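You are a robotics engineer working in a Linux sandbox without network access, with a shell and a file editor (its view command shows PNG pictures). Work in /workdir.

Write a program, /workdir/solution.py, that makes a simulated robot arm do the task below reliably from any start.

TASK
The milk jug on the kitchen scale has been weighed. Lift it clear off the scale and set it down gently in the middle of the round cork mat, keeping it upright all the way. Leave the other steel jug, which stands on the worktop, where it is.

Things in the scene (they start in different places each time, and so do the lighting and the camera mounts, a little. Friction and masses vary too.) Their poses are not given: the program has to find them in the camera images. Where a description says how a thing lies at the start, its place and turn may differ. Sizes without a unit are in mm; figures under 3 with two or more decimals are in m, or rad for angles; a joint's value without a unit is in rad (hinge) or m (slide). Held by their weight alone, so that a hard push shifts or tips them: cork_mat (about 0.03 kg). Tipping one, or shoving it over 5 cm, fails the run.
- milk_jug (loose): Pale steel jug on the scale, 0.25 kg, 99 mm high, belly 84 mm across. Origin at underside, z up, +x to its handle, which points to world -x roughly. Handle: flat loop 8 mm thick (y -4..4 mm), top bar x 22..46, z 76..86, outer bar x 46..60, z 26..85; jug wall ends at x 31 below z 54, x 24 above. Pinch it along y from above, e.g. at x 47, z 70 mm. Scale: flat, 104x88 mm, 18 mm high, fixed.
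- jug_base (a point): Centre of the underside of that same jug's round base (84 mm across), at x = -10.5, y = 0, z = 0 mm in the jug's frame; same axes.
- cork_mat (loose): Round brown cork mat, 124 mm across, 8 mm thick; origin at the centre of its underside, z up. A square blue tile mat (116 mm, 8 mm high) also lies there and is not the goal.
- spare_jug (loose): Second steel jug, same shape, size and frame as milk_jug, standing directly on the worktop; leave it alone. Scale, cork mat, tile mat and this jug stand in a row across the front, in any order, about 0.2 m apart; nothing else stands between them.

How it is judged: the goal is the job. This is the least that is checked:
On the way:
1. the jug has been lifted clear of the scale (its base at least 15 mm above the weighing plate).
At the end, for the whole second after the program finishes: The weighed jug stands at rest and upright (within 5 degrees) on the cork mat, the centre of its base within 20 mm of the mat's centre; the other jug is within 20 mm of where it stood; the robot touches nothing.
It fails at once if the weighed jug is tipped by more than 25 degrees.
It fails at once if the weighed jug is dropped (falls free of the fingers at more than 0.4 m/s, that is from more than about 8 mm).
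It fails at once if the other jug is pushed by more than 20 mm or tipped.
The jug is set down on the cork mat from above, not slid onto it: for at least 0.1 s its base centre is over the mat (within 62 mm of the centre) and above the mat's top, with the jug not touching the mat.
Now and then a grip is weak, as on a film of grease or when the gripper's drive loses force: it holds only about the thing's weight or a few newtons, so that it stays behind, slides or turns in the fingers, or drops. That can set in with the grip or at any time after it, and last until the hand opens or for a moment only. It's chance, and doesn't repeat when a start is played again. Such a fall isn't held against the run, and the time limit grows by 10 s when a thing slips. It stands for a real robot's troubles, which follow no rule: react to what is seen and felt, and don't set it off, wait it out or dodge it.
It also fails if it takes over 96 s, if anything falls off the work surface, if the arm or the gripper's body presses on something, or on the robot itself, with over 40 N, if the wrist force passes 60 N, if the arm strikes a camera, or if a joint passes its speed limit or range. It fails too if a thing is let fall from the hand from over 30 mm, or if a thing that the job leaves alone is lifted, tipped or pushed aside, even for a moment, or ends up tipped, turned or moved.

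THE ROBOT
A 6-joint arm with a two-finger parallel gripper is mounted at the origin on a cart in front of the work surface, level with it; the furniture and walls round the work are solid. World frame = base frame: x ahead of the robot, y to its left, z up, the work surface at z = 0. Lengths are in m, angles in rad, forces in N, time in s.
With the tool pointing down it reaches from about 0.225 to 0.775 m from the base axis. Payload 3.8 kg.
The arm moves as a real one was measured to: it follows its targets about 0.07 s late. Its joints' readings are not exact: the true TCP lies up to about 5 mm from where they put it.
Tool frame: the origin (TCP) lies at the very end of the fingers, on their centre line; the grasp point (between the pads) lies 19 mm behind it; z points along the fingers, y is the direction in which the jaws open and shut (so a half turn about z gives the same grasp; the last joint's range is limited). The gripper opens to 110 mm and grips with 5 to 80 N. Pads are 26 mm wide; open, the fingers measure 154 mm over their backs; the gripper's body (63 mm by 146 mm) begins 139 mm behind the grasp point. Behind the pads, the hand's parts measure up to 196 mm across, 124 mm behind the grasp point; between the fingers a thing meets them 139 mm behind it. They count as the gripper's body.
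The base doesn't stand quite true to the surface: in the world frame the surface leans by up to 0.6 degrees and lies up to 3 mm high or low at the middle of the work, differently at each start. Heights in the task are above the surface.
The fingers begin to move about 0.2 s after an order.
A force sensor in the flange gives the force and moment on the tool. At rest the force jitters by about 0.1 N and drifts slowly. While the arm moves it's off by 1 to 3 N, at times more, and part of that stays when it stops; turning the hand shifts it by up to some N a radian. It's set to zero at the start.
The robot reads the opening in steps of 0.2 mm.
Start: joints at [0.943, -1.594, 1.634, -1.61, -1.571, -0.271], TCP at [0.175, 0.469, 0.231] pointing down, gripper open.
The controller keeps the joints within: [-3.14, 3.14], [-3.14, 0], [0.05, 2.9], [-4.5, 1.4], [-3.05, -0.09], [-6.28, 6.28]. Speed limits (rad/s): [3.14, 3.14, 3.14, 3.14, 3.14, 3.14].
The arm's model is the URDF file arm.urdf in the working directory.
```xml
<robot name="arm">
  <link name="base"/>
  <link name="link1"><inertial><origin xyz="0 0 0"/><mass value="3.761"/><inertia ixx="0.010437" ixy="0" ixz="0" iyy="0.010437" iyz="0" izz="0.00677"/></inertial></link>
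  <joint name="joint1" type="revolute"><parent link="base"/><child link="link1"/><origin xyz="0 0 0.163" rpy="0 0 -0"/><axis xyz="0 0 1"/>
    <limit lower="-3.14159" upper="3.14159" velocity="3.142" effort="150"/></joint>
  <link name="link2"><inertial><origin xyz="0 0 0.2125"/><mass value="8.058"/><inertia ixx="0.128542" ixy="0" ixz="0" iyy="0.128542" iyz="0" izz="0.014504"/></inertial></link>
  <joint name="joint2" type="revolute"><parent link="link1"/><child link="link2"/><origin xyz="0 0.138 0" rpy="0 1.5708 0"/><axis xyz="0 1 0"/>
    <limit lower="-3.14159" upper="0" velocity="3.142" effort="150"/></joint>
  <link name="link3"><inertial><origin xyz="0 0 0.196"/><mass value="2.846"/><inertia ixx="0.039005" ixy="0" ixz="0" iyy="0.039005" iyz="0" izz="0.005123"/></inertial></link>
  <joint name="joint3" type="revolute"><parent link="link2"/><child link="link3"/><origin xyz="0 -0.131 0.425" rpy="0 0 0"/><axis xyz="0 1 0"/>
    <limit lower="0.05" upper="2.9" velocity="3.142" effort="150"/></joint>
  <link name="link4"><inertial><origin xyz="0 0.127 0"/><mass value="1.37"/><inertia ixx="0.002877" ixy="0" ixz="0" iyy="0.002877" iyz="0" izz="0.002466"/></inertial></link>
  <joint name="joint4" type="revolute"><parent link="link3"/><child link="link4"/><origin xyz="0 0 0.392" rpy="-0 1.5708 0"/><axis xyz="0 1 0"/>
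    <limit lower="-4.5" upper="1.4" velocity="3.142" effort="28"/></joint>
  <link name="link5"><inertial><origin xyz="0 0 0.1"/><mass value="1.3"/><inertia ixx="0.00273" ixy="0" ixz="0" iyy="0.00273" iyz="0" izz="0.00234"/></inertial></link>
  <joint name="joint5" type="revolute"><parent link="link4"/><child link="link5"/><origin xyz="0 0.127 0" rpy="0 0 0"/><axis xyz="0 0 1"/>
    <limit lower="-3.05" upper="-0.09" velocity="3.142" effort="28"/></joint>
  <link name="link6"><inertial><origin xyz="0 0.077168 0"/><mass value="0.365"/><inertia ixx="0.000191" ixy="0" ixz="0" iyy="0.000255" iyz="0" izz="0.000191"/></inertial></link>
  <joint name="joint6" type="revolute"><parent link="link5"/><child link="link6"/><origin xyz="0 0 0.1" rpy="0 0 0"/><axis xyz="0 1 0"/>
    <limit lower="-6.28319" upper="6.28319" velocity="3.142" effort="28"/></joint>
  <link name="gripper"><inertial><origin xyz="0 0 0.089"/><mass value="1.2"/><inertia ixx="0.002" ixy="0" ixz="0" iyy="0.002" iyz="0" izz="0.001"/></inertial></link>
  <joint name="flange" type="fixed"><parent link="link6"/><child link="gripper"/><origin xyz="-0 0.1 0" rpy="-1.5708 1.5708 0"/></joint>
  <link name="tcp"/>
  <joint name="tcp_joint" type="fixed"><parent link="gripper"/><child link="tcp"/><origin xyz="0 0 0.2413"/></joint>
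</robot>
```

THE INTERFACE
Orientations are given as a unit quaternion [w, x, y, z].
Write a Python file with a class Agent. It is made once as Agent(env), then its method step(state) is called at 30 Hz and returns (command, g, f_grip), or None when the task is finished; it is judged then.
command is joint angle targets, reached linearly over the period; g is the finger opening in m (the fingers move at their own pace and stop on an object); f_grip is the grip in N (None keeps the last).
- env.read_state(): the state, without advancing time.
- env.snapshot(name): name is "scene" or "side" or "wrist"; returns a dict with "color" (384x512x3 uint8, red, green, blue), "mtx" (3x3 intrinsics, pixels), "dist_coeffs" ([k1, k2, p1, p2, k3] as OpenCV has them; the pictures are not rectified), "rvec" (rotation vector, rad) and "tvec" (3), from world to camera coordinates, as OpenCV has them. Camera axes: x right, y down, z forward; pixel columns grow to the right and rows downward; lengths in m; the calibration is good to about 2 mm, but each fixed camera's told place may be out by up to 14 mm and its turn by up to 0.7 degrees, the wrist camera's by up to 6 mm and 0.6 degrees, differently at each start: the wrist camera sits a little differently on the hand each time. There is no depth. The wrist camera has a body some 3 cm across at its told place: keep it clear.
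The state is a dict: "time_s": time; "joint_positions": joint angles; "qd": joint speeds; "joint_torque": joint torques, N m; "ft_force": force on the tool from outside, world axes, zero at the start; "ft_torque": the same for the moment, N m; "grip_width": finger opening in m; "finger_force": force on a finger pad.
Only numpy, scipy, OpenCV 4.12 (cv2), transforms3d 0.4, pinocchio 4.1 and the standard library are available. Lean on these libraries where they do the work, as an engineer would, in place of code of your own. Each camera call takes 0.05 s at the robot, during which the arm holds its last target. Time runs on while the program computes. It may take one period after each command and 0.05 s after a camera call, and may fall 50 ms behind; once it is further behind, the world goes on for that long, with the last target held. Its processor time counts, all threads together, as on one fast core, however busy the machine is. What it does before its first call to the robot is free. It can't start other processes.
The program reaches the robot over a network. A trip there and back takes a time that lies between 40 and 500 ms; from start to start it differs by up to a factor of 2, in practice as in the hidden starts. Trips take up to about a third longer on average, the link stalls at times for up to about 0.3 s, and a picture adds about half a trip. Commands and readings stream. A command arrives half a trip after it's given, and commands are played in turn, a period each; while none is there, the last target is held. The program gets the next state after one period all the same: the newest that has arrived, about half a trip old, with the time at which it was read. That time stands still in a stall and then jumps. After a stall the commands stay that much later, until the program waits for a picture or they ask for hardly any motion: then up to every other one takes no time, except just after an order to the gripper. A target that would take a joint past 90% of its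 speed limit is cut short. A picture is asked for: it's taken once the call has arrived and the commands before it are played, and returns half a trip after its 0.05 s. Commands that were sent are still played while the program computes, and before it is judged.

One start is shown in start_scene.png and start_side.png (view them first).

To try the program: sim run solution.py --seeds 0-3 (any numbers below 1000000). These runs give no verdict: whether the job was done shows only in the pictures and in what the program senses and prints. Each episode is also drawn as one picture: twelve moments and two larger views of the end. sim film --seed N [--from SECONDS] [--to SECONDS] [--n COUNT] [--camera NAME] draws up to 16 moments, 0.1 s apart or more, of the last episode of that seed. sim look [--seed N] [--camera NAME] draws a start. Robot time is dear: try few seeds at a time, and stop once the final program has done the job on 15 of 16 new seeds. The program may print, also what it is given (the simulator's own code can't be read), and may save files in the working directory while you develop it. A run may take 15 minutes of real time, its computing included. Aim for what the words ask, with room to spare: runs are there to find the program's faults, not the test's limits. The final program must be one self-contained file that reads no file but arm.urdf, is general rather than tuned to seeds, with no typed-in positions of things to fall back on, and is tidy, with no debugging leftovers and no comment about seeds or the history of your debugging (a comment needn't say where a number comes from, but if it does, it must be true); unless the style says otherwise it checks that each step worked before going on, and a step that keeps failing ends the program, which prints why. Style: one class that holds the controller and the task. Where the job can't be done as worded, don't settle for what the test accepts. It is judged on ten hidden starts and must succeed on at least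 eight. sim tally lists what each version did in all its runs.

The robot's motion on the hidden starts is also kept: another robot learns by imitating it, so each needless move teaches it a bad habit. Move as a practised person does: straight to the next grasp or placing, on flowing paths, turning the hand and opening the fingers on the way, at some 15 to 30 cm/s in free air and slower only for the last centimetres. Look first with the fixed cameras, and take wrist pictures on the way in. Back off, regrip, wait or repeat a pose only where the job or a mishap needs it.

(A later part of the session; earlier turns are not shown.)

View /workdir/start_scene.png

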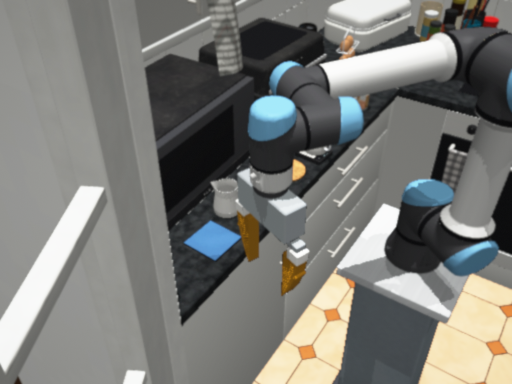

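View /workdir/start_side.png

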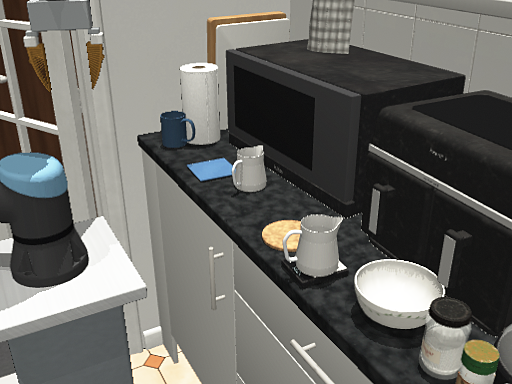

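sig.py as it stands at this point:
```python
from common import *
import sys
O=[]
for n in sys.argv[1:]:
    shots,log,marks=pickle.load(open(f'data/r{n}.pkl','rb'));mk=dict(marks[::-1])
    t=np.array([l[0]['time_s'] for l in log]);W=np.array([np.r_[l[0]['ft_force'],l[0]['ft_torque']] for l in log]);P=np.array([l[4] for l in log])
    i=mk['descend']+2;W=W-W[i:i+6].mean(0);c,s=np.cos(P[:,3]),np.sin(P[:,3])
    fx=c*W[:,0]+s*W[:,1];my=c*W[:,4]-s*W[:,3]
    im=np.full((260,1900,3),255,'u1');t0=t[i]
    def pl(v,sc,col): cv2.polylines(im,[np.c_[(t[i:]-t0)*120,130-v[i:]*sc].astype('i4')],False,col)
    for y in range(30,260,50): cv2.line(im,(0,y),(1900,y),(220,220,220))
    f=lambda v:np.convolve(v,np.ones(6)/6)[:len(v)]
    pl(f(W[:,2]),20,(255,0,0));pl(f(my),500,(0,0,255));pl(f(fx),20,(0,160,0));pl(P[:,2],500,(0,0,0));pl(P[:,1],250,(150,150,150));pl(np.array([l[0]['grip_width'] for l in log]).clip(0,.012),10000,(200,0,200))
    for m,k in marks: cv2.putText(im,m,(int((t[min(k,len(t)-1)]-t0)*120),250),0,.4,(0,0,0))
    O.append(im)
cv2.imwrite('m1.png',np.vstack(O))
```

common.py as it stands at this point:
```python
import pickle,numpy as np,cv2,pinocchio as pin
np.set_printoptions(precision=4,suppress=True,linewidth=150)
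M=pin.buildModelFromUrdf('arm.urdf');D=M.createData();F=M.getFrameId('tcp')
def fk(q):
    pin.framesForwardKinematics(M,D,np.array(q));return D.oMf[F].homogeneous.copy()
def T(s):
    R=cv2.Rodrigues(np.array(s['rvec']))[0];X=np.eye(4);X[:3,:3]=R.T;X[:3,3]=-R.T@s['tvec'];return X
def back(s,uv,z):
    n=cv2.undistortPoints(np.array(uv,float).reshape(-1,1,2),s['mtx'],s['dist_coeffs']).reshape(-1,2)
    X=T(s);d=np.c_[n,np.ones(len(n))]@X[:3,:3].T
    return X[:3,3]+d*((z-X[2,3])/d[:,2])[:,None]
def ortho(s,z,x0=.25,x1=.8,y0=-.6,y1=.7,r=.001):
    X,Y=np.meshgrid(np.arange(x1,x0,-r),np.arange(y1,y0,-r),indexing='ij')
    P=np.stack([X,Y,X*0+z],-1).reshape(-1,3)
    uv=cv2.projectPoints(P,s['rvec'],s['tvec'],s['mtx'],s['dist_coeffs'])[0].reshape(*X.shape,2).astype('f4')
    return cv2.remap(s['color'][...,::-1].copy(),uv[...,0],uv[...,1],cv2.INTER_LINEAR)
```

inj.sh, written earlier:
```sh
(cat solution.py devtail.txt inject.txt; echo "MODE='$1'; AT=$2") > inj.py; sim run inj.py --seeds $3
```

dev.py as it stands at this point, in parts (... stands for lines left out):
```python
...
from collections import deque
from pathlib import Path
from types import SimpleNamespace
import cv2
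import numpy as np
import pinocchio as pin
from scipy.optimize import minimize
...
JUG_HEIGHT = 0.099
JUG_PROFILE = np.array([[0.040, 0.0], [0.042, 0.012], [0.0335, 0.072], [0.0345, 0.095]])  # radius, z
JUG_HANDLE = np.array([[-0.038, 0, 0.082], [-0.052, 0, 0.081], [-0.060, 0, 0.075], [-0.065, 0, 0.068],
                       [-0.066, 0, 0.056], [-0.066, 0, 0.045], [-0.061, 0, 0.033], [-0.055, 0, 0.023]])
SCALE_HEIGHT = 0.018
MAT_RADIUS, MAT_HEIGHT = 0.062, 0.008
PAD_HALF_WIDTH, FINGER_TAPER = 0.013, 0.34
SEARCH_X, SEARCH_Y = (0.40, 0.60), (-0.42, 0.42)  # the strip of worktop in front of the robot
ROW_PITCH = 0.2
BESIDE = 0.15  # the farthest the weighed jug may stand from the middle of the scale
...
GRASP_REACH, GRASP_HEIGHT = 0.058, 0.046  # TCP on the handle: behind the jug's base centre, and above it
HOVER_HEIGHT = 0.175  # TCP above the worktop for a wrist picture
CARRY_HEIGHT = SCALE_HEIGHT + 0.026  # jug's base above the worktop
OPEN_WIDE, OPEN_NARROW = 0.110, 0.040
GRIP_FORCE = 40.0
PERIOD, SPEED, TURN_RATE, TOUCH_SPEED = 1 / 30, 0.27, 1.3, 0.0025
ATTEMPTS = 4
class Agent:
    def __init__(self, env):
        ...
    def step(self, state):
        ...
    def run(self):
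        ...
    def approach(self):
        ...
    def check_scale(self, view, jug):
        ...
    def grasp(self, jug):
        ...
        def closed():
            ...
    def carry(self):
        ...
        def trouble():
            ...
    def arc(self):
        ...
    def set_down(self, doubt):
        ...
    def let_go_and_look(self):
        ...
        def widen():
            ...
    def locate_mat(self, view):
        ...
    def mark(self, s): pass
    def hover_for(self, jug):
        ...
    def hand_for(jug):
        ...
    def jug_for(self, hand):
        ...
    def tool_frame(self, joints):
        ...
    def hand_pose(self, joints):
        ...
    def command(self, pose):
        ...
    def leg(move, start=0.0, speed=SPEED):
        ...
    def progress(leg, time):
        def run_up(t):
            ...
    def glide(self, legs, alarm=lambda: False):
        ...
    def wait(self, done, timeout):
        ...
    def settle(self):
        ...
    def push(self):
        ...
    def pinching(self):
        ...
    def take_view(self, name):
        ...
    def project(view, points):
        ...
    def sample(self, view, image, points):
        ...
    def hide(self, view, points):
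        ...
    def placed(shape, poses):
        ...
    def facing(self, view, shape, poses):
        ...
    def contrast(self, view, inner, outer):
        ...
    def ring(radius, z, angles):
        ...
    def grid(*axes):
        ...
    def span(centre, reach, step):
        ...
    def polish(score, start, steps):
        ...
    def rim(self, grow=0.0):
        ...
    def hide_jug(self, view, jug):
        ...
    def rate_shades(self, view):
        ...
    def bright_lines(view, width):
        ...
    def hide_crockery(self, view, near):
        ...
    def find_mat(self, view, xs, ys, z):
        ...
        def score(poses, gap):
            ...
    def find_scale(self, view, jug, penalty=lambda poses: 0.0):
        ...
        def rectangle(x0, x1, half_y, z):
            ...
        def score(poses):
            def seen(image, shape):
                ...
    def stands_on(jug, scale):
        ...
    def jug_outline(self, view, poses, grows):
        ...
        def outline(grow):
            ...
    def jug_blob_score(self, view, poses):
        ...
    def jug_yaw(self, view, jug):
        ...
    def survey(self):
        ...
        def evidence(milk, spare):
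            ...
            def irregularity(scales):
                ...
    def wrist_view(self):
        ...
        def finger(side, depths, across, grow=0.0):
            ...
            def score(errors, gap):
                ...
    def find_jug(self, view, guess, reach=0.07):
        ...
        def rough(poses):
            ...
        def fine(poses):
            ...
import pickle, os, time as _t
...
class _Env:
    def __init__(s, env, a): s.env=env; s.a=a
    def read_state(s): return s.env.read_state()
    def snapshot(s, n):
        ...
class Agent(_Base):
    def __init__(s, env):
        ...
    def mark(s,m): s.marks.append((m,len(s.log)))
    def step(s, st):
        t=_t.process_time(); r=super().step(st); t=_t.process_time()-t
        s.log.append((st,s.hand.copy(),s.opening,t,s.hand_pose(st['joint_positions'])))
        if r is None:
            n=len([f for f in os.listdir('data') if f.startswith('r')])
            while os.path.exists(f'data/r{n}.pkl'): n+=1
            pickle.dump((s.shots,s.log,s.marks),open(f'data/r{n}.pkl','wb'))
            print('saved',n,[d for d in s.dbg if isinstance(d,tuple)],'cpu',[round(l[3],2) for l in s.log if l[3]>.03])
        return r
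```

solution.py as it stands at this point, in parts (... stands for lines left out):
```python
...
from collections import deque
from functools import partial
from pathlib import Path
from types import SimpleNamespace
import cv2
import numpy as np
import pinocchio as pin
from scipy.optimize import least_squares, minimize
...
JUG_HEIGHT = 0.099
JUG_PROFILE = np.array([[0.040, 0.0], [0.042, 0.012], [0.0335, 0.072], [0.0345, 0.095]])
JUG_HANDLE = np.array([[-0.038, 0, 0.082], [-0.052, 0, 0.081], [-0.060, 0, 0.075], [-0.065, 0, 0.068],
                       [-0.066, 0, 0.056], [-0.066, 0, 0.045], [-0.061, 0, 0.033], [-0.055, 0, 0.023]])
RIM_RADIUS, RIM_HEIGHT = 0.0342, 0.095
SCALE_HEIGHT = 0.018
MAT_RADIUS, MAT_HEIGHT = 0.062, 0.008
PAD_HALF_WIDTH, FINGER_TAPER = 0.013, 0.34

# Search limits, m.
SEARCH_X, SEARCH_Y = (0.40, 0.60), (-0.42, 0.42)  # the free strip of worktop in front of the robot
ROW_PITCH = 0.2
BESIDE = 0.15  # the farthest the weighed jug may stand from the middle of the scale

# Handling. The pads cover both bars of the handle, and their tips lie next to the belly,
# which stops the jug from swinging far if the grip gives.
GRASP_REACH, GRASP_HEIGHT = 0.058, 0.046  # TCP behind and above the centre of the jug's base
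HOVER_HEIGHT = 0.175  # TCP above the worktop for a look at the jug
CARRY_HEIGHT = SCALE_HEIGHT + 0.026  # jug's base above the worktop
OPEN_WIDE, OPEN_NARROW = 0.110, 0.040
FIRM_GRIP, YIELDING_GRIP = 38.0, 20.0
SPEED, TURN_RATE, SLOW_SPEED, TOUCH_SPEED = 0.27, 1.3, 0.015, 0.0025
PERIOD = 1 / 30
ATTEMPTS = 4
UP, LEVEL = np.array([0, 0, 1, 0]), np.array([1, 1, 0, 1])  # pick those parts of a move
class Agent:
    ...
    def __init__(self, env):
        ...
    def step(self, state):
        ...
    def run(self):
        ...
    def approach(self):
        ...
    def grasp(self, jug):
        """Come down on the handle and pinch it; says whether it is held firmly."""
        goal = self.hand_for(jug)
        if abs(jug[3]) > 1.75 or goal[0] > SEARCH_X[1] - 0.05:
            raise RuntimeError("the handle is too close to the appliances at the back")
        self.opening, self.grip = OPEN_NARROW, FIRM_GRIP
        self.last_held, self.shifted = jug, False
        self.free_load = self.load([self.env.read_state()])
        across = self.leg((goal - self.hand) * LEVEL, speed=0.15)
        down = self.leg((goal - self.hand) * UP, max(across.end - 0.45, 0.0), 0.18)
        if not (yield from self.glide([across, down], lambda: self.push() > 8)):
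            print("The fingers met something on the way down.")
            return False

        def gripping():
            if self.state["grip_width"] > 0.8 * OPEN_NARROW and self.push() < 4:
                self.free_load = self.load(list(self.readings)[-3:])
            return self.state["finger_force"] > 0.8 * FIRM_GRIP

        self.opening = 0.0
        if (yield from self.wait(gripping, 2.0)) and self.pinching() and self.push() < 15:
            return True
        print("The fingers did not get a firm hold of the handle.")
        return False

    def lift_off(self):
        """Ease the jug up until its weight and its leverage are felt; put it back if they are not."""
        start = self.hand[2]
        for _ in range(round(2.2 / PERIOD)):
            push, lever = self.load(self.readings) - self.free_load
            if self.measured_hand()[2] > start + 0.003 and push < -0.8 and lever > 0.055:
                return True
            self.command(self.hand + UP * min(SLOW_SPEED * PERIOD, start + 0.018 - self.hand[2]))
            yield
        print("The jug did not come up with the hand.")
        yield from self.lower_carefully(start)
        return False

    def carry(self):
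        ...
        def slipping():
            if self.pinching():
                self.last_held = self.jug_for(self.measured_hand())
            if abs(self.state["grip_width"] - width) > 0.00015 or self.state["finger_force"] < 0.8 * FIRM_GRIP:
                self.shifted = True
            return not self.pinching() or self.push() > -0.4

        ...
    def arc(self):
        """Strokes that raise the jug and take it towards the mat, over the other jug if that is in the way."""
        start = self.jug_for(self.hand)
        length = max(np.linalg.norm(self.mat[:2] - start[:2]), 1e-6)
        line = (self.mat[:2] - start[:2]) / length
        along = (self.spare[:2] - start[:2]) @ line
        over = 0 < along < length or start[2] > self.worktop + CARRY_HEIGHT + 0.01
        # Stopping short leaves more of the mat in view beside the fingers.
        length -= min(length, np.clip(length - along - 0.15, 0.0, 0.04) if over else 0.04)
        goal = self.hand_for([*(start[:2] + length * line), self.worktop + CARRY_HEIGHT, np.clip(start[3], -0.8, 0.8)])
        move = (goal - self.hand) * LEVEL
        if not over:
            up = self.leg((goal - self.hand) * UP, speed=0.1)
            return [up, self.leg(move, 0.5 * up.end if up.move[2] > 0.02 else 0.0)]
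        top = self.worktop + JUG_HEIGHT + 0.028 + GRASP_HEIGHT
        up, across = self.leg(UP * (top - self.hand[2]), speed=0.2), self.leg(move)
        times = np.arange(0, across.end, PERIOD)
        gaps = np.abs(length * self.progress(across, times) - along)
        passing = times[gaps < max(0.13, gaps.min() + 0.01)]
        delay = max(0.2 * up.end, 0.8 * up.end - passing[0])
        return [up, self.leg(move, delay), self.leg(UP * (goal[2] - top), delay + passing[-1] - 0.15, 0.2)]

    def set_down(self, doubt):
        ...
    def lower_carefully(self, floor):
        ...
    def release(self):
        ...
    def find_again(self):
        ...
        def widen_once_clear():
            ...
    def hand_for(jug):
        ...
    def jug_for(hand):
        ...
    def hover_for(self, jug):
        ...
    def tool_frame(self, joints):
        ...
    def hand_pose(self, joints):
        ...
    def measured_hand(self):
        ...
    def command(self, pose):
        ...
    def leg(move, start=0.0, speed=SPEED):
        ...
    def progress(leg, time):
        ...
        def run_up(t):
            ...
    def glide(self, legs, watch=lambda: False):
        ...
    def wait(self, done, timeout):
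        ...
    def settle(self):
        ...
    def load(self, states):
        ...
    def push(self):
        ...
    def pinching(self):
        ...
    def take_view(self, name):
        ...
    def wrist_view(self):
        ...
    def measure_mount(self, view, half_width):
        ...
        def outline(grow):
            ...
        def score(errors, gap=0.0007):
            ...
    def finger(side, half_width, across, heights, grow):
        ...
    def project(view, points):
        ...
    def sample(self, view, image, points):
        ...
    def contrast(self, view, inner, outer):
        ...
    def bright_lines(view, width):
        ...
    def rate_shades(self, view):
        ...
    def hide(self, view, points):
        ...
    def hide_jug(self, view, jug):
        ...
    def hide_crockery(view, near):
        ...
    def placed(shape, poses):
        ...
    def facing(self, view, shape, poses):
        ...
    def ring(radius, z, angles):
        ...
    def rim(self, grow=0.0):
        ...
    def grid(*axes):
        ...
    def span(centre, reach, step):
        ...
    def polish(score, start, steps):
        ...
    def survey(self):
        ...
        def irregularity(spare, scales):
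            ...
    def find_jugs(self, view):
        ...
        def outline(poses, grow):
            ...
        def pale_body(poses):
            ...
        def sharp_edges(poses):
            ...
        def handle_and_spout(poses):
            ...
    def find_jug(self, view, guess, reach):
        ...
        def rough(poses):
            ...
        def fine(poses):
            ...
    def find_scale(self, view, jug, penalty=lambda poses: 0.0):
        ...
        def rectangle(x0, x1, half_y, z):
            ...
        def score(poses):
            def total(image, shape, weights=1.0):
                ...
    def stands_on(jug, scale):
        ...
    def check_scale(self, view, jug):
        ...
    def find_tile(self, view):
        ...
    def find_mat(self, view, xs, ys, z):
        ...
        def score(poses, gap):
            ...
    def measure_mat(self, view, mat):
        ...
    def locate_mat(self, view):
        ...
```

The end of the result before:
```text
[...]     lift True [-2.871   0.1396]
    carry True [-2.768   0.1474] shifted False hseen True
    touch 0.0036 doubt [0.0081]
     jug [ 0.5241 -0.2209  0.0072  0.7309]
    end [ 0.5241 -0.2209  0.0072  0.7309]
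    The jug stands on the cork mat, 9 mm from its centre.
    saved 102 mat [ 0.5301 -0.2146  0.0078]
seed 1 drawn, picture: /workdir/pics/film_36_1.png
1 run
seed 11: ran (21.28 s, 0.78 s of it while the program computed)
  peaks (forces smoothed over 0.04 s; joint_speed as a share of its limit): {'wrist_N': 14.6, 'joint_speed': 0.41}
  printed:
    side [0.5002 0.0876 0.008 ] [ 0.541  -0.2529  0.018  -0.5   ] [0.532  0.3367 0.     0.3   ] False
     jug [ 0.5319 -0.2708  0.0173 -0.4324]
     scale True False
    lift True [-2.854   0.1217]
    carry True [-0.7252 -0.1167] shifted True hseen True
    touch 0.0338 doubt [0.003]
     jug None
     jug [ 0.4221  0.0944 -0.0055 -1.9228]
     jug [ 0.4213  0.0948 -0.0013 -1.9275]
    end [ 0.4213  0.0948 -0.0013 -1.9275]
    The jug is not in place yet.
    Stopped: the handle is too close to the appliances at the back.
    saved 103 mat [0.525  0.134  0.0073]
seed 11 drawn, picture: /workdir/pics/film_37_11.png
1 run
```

```bash
cd /workdir; sim film --seed 4 --from 6.5 --to 12 --n 12 --camera side;sim film --seed 11 --from 8 --to 16 --n 16 --camera side; python -c "
import cv2,numpy as np
cv2.imwrite('m2.png',np.vstack([cv2.imread(f'pics/{f}.png')[675:] for f in ('film_35_4','film_36_1','film_37_11')]))"; python sig.py 100 101 102 103
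```

View /workdir/m2.png

View /workdir/m1.png

```text
picture: /workdir/pics/part_2_4.png
picture: /workdir/pics/part_3_11.png
```

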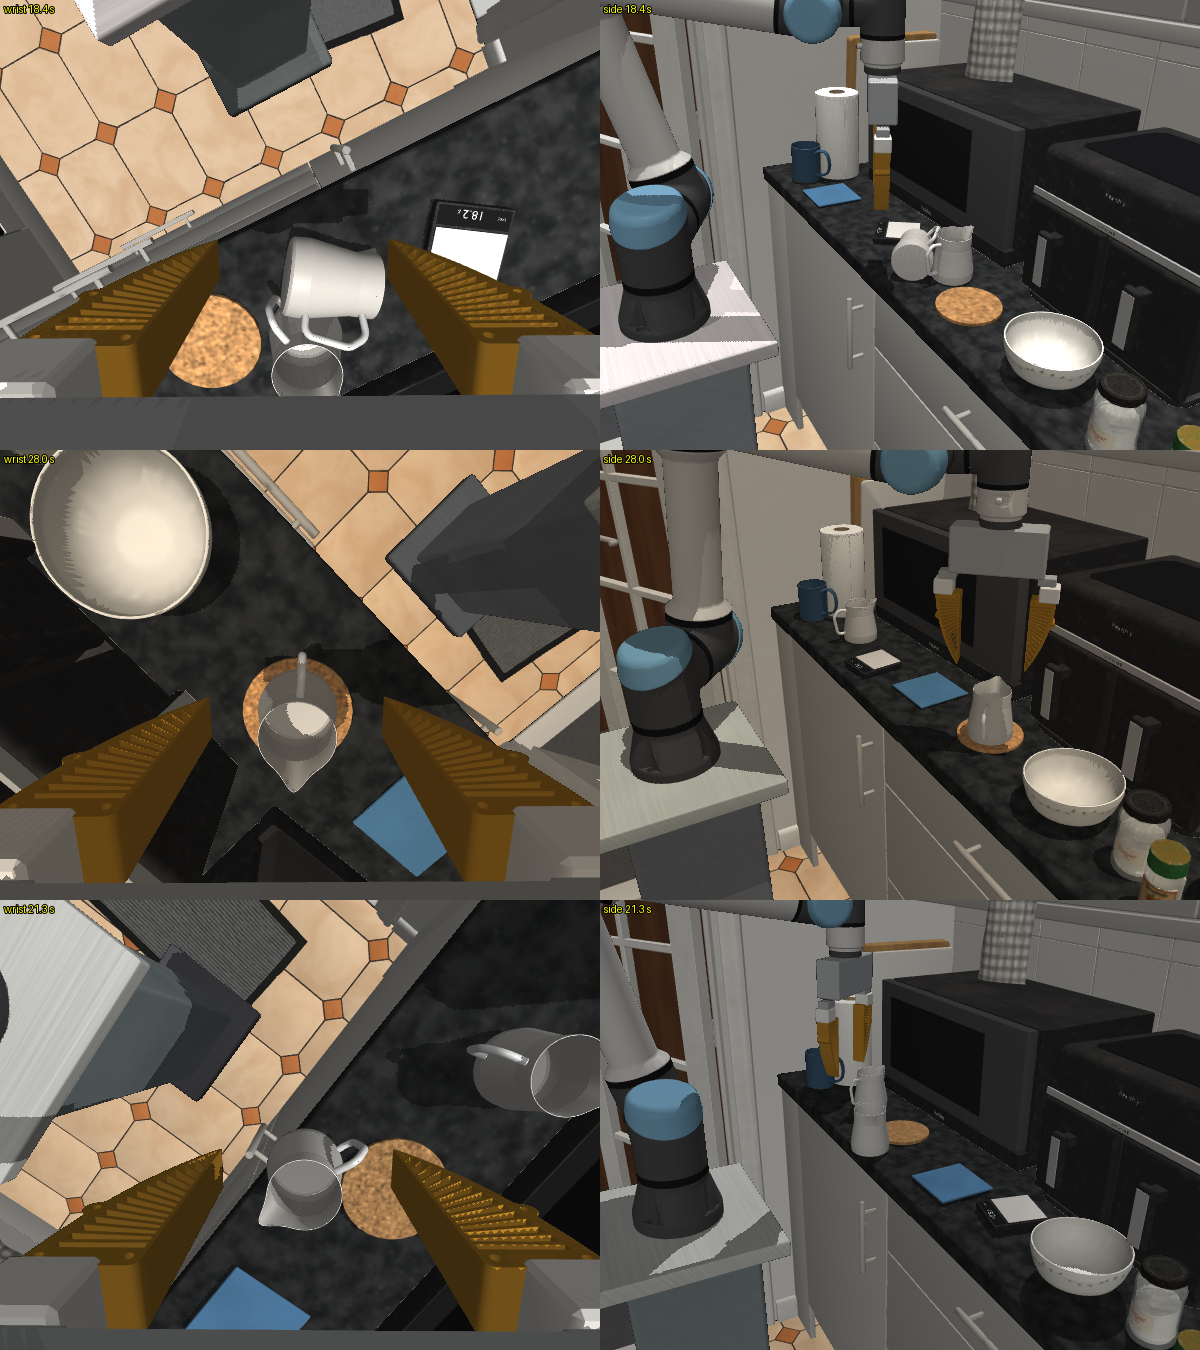

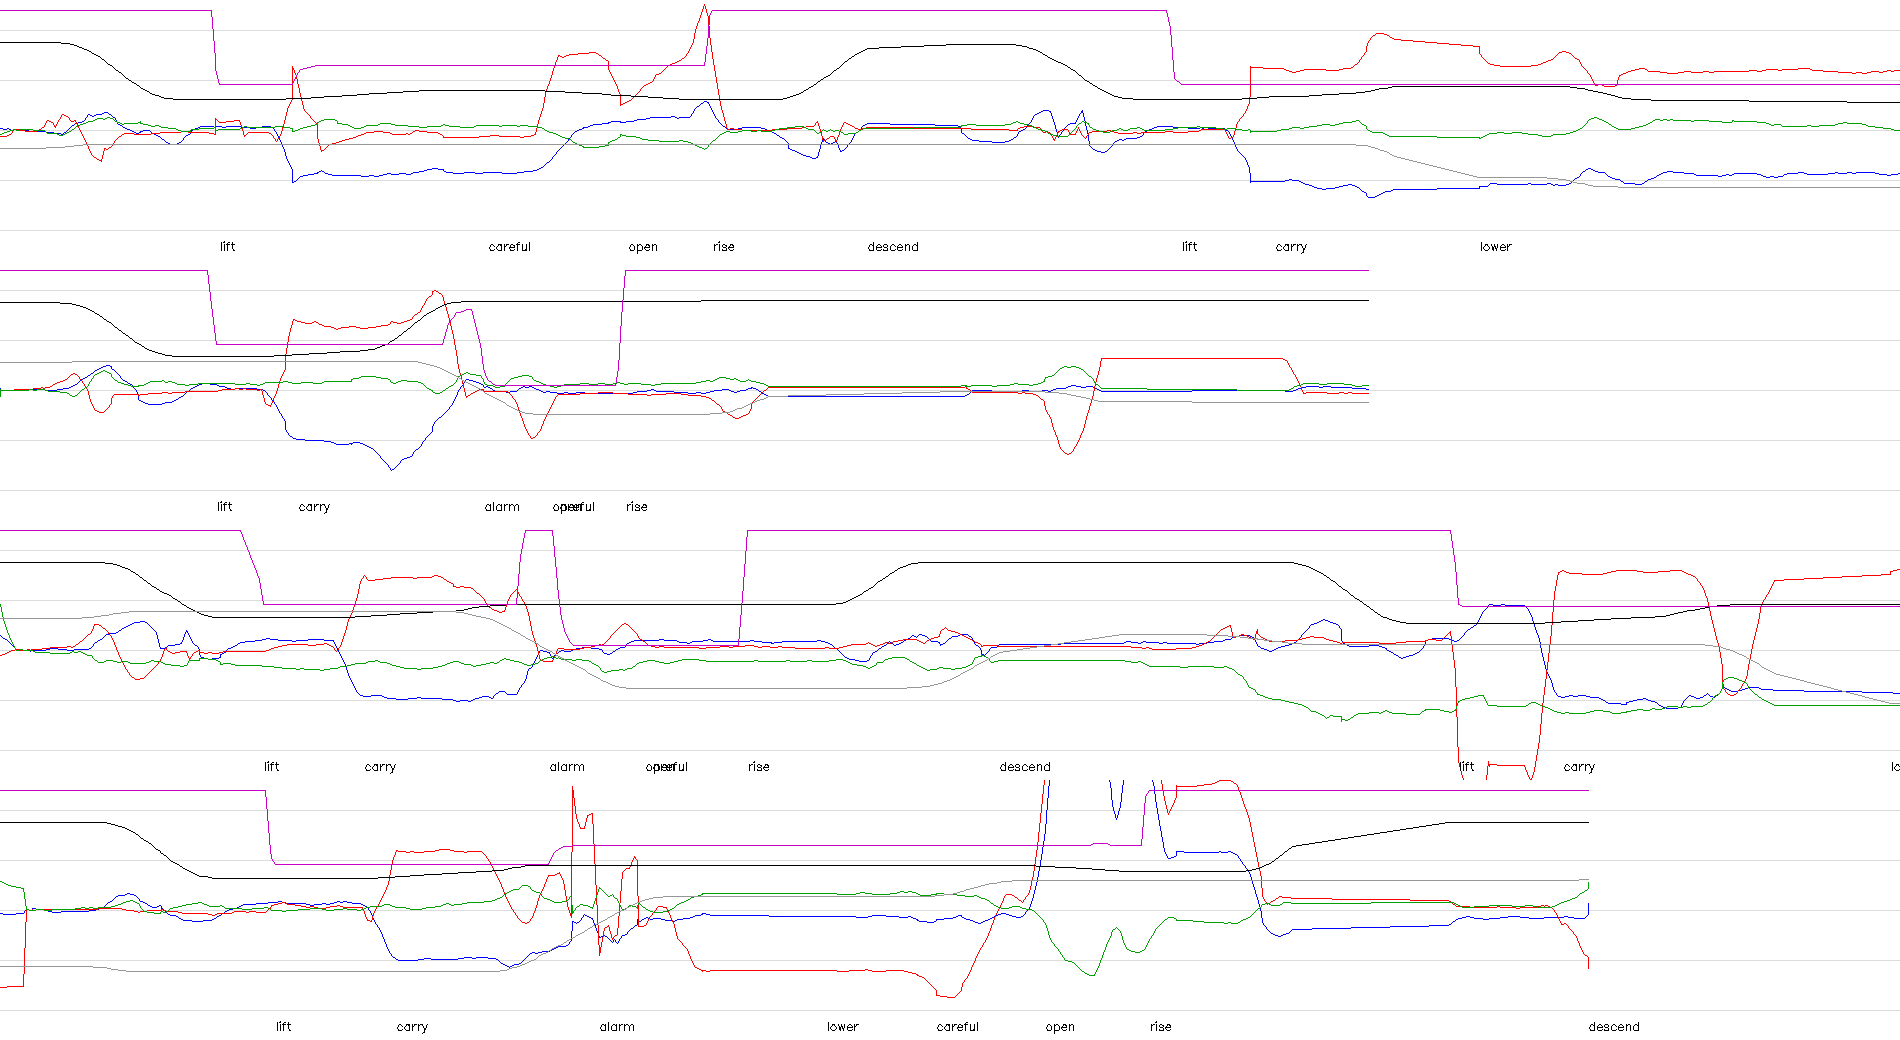

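```bash
cd /workdir; python - <<'E'
from common import *
for n in [1,2,3,4,5,6,10,13,15,16,17,18,20,21,22,23]:
    shots,log,marks=pickle.load(open(f'data/r{n}.pkl','rb'));mk=dict(marks)
    L=[];tl=-1
    for i,l in enumerate(log):
        if l[0]['time_s']>tl:
            tl=l[0]['time_s'];y=l[1][3];L.append((i,l[0]['ft_force'][2],np.array([-np.sin(y),np.cos(y),0])@l[0]['ft_torque'],l[0]['grip_width'],l[4][2]))
    L=np.array(L);b=L[(L[:,0]<mk['lift'])&(L[:,3]>.032)][-3:,1:3].mean(0);z0=log[mk['lift']][1][2]
    f=lambda v:np.convolve(v,np.ones(5)/5)[:len(v)]
    P,Mo=f(L[:,1])-b[0],f(L[:,2])-b[1];ok=(L[:,0]>mk['lift'])&(L[:,0]<=mk['lower']+2)&(L[:,4]>z0+.012)
    print(n,'max push %.2f'%P[ok].max(),'median %.2f'%np.median(P[ok]),'max push with low lever',P[ok&(Mo<.04)].max(initial=-9).round(2),'width range',np.ptp(L[ok,3]).round(5))
E
python - <<'E'
s=open('solution.py').read()
s=s.replace('''            return not self.pinching() or self.push() > -0.4
''','''            push, lever = self.load(self.readings) - self.free_load
            return not self.pinching() or push > (-0.4 if lever > 0.04 else -1.2)
''')
s=s.replace("CARRY_HEIGHT = SCALE_HEIGHT + 0.026  # jug's base above the worktop","LIFT_HEIGHT, CARRY_HEIGHT = SCALE_HEIGHT + 0.027, 0.036  # jug's base above the worktop")
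s=s.replace("start[2] > self.worktop + CARRY_HEIGHT + 0.01","start[2] > self.worktop + LIFT_HEIGHT + 0.01")
a=s.index("        if not over:\n");b=s.index("        times = np.arange(0, across.end")
s=s[:a]+'''        top = self.worktop + GRASP_HEIGHT + (JUG_HEIGHT + 0.028 if over else LIFT_HEIGHT)
        rise, fall = UP * (top - self.hand[2]), UP * (goal[2] - top)
        if not over:
            up = self.leg(rise, speed=0.1)
            across = self.leg(move, 0.5 * up.end if rise[2] > 0.02 else 0.0)
            return [up, across, self.leg(fall, max(up.end, across.end - 1.0), 0.02)]
        up, across = self.leg(rise, speed=0.2), self.leg(move)
'''+s[b:]
s=s.replace("self.leg(UP * (goal[2] - top), delay + passing","self.leg(fall, delay + passing")
s=s.replace('''        if abs(jug[3]) > 1.75 or goal[0] > SEARCH_X[1] - 0.05:
''','''        if np.max(self.placed(HAND_OUTLINE, goal)[..., 0]) > SEARCH_X[1] + 0.015:
''')
s=s.replace("PAD_HALF_WIDTH, FINGER_TAPER = 0.013, 0.34\n","""PAD_HALF_WIDTH, FINGER_TAPER = 0.013, 0.34
HAND_OUTLINE = np.array([[0.032, 0.073, 0], [0.032, -0.073, 0], [-0.032, -0.073, 0], [-0.095, 0, 0],
                         [-0.032, 0.073, 0]])  # gripper body and wrist camera, from above
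""")
open('solution.py','w').write(s)
E
sh inj.sh loose 14 11; sh inj.sh slide 22 4
cat solution.py devtail.txt > dev.py; sim run dev.py --seeds 18-20; sim run dev.py --seeds 80,92,125
```

```text
1 max push -2.23 median -3.00 max push with low lever -9.0 width range 0.0
2 max push -1.47 median -2.48 max push with low lever -9.0 width range 0.0
3 max push -1.43 median -2.64 max push with low lever -9.0 width range 0.0
4 max push -1.83 median -2.46 max push with low lever -9.0 width range 0.0
5 max push -1.93 median -2.43 max push with low lever -9.0 width range 0.0
6 max push -1.81 median -2.23 max push with low lever -1.81 width range 0.0
10 max push -3.04 median -3.39 max push with low lever -9.0 width range 0.0
13 max push -1.93 median -2.54 max push with low lever -2.43 width range 0.0
15 max push -2.06 median -2.57 max push with low lever -2.06 width range 0.0
16 max push -2.22 median -2.49 max push with low lever -9.0 width range 0.0
17 max push -1.96 median -2.32 max push with low lever -9.0 width range 0.0
18 max push -2.19 median -2.75 max push with low lever -2.19 width range 0.0
20 max push -2.14 median -2.44 max push with low lever -9.0 width range 0.0
21 max push -1.85 median -3.08 max push with low lever -9.0 width range 0.0
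22 max push -1.81 median -3.07 max push with low lever -3.08 width range 0.0
23 max push -1.53 median -2.70 max push with low lever -9.0 width range 0.0
seed 11: ran (30.51 s, 1.06 s of it while the program computed)
  peaks (forces smoothed over 0.04 s; joint_speed as a share of its limit): {'wrist_N': 10.28, 'joint_speed': 0.43}
  printed:
    side [0.5002 0.0876 0.008 ] [ 0.541  -0.2529  0.018  -0.5   ] [0.532  0.3367 0.     0.3   ] False
     jug [ 0.5318 -0.2707  0.0172 -0.434 ]
     scale True False
    lift True [-2.6945  0.1145]
    The jug slipped.
    carry False [5.3482 0.3288] shifted True hseen True
     jug None
     jug [ 0.4446  0.0217 -0.0045 -0.4347]
     jug [ 0.4508  0.0011  0.0083 -1.4541]
    end [ 0.4508  0.0011  0.0083 -1.4541]
    The jug is not in place yet.
    lift True [-2.3153  0.0853]
    carry True [-2.359   0.1158] shifted False hseen True
    touch 0.0091 doubt [0.008]
     jug [ 0.4982  0.0979  0.0062 -0.8417]
    end [ 0.4982  0.0979  0.0062 -0.8417]
    The jug stands on the cork mat, 4 mm from its centre.
    saved 104 mat [0.5005 0.0942 0.0064]
seed 11 drawn, picture: /workdir/pics/film_38_11.png
1 run
seed 4: ran (15.17 s, 0.68 s of it while the program computed)
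  peaks (forces smoothed over 0.04 s; joint_speed as a share of its limit): {'wrist_N': 6.13, 'joint_speed': 0.47}
  printed:
    side [ 0.484  -0.2281  0.008 ] [ 0.525   0.0852  0.018  -0.45  ] [ 0.5196 -0.0837  0.     -0.15  ] True
     jug [ 0.5366  0.0939  0.0216 -0.3735]
    lift True [-2.9237  0.1514]
    carry True [-2.3938  0.114 ] shifted True hseen True
    touch 0.0176 doubt [0.0029]
     jug [ 0.4885 -0.219   0.0115 -0.4034]
    end [ 0.4885 -0.219   0.0115 -0.4034]
    The jug stands on the cork mat, 10 mm from its centre.
    saved 105 mat [ 0.4971 -0.2235  0.0115]
seed 4 drawn, picture: /workdir/pics/film_39_4.png
1 run
seed 18: ran (16.42 s, 0.72 s of it while the program computed)
  peaks (forces smoothed over 0.04 s; joint_speed as a share of its limit): {'wrist_N': 4.01, 'joint_speed': 0.51}
  printed:
    side [0.5346 0.4134 0.008 ] [ 0.4758  0.1486  0.     -0.5   ] [ 0.5401 -0.0552  0.     -0.55  ] True
     jug [ 0.4727  0.1199  0.0038 -0.5403]
     jug None
     scale False True
    No jug stands on the scale; taking the one beside it.
    lift True [-2.6588  0.1276]
    carry True [-2.4924  0.1285] shifted False hseen True
    touch 0.0007 doubt [0.0028]
     jug [ 0.5342  0.3761  0.0111 -0.5629]
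    end [ 0.5342  0.3761  0.0111 -0.5629]
    The jug stands on the cork mat, 2 mm from its centre.
    saved 108 mat [0.534  0.3782 0.0111]
seed 19: ran (19.6 s, 0.62 s of it while the program computed)
  peaks (forces smoothed over 0.04 s; joint_speed as a share of its limit): {'wrist_N': 17.67, 'joint_speed': 0.48}
  printed:
    side [ 0.5212 -0.2552  0.008 ] [ 0.439   0.0315  0.018  -0.6   ] [ 0.5186 -0.0639  0.      0.15  ] False
     jug [ 0.4588  0.0592 -0.0003 -0.5648]
     jug [ 0.5156 -0.0654  0.0069  0.1399]
     scale False True
    No jug stands on the scale; taking the one beside it.
    lift True [-2.9351  0.1246]
    carry True [-2.7046  0.1187] shifted False hseen True
    touch -0.0004 doubt [0.0029]
     jug [ 0.5223 -0.2611  0.0063 -0.5746]
    end [ 0.5223 -0.2611  0.0063 -0.5746]
    The jug stands on the cork mat, 0 mm from its centre.
    saved 107 mat [ 0.522  -0.2609  0.0069]
seed 20: ran (18.55 s, 0.61 s of it while the program computed)
  peaks (forces smoothed over 0.04 s; joint_speed as a share of its limit): {'wrist_N': 16.55, 'joint_speed': 0.56}
  printed:
    side [ 0.5025 -0.0861  0.008 ] [0.4738 0.2482 0.     0.15  ] [0.5076 0.1131 0.     0.35  ] True
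     jug [ 0.487   0.2623 -0.0005  0.0904]
     jug None
     scale False False
    No jug stands on the scale; taking the one beside it.
    lift True [-3.0317  0.1191]
    carry True [-2.4736  0.127 ] shifted False hseen True
    touch 0.0004 doubt [0.003]
     jug [ 0.52   -0.0711  0.0087  0.0841]
    end [ 0.52   -0.0711  0.0087  0.0841]
    The jug stands on the cork mat, 1 mm from its centre.
    saved 106 mat [ 0.5193 -0.071   0.0089]
seed 18 drawn, picture: /workdir/pics/film_42_18.png
seed 19 drawn, picture: /workdir/pics/film_42_19.png
seed 20 drawn, picture: /workdir/pics/film_42_20.png
3 run
seed 80: ran (18.84 s, 0.62 s of it while the program computed)
  peaks (forces smoothed over 0.04 s; joint_speed as a share of its limit): {'wrist_N': 19.11, 'joint_speed': 0.49}
  printed:
    side [0.4717 0.0476 0.008 ] [0.4333 0.4051 0.     0.55  ] [ 0.5164 -0.0811  0.     -0.2   ] True
     jug [0.444  0.4069 0.0004 0.5932]
     scale False True
    No jug stands on the scale; taking the one beside it.
    lift True [-3.0958  0.1496]
    carry True [-3.2162  0.1622] shifted False hseen True
    touch -0.0013 doubt [0.0031]
     jug [0.4913 0.0596 0.0044 0.6128]
    end [0.4913 0.0596 0.0044 0.6128]
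    The jug stands on the cork mat, 1 mm from its centre.
    saved 111 mat [0.4907 0.0594 0.0075]
seed 92: ran (15.77 s, 0.62 s of it while the program computed)
  peaks (forces smoothed over 0.04 s; joint_speed as a share of its limit): {'wrist_N': 16.14, 'joint_speed': 0.52}
  printed:
    side [0.4986 0.3387 0.008 ] [ 0.5431  0.0639  0.018  -0.05  ] [ 0.5229 -0.0594  0.      0.2   ] False
     jug [ 0.5313  0.0562  0.0198 -0.0282]
     jug [ 0.5108 -0.0632  0.0045  0.2812]
     scale True False
    lift True [-3.1655  0.1462]
    carry True [-2.8673  0.1466] shifted False hseen True
    touch -0.0003 doubt [0.0028]
     jug [ 0.4862  0.3314  0.0097 -0.036 ]
    end [ 0.4862  0.3314  0.0097 -0.036 ]
    The jug stands on the cork mat, 1 mm from its centre.
    saved 110 mat [0.4856 0.332  0.0098]
seed 125: ran (16.94 s, 0.77 s of it while the program computed)
  peaks (forces smoothed over 0.04 s; joint_speed as a share of its limit): {'wrist_N': 13.52, 'joint_speed': 0.44}
  printed:
    side [0.4937 0.2837 0.008 ] [ 0.5286  0.1044  0.     -0.65  ] [ 0.4693 -0.1351  0.     -0.65  ] False
     jug [ 0.5354  0.1144 -0.0008 -0.4878]
     jug None
     scale False True
    No jug stands on the scale; taking the one beside it.
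    lift True [-3.1382  0.1194]
    carry True [-2.7043  0.1249] shifted False hseen True
    touch 0.0 doubt [0.0025]
     jug [ 0.5057  0.3079  0.0068 -0.5059]
    end [ 0.5057  0.3079  0.0068 -0.5059]
    The jug stands on the cork mat, 1 mm from its centre.
    saved 109 mat [0.5055 0.3084 0.0075]
seed 80 drawn, picture: /workdir/pics/film_45_80.png
seed 92 drawn, picture: /workdir/pics/film_45_92.png
seed 125 drawn, picture: /workdir/pics/film_45_125.png
3 run
```

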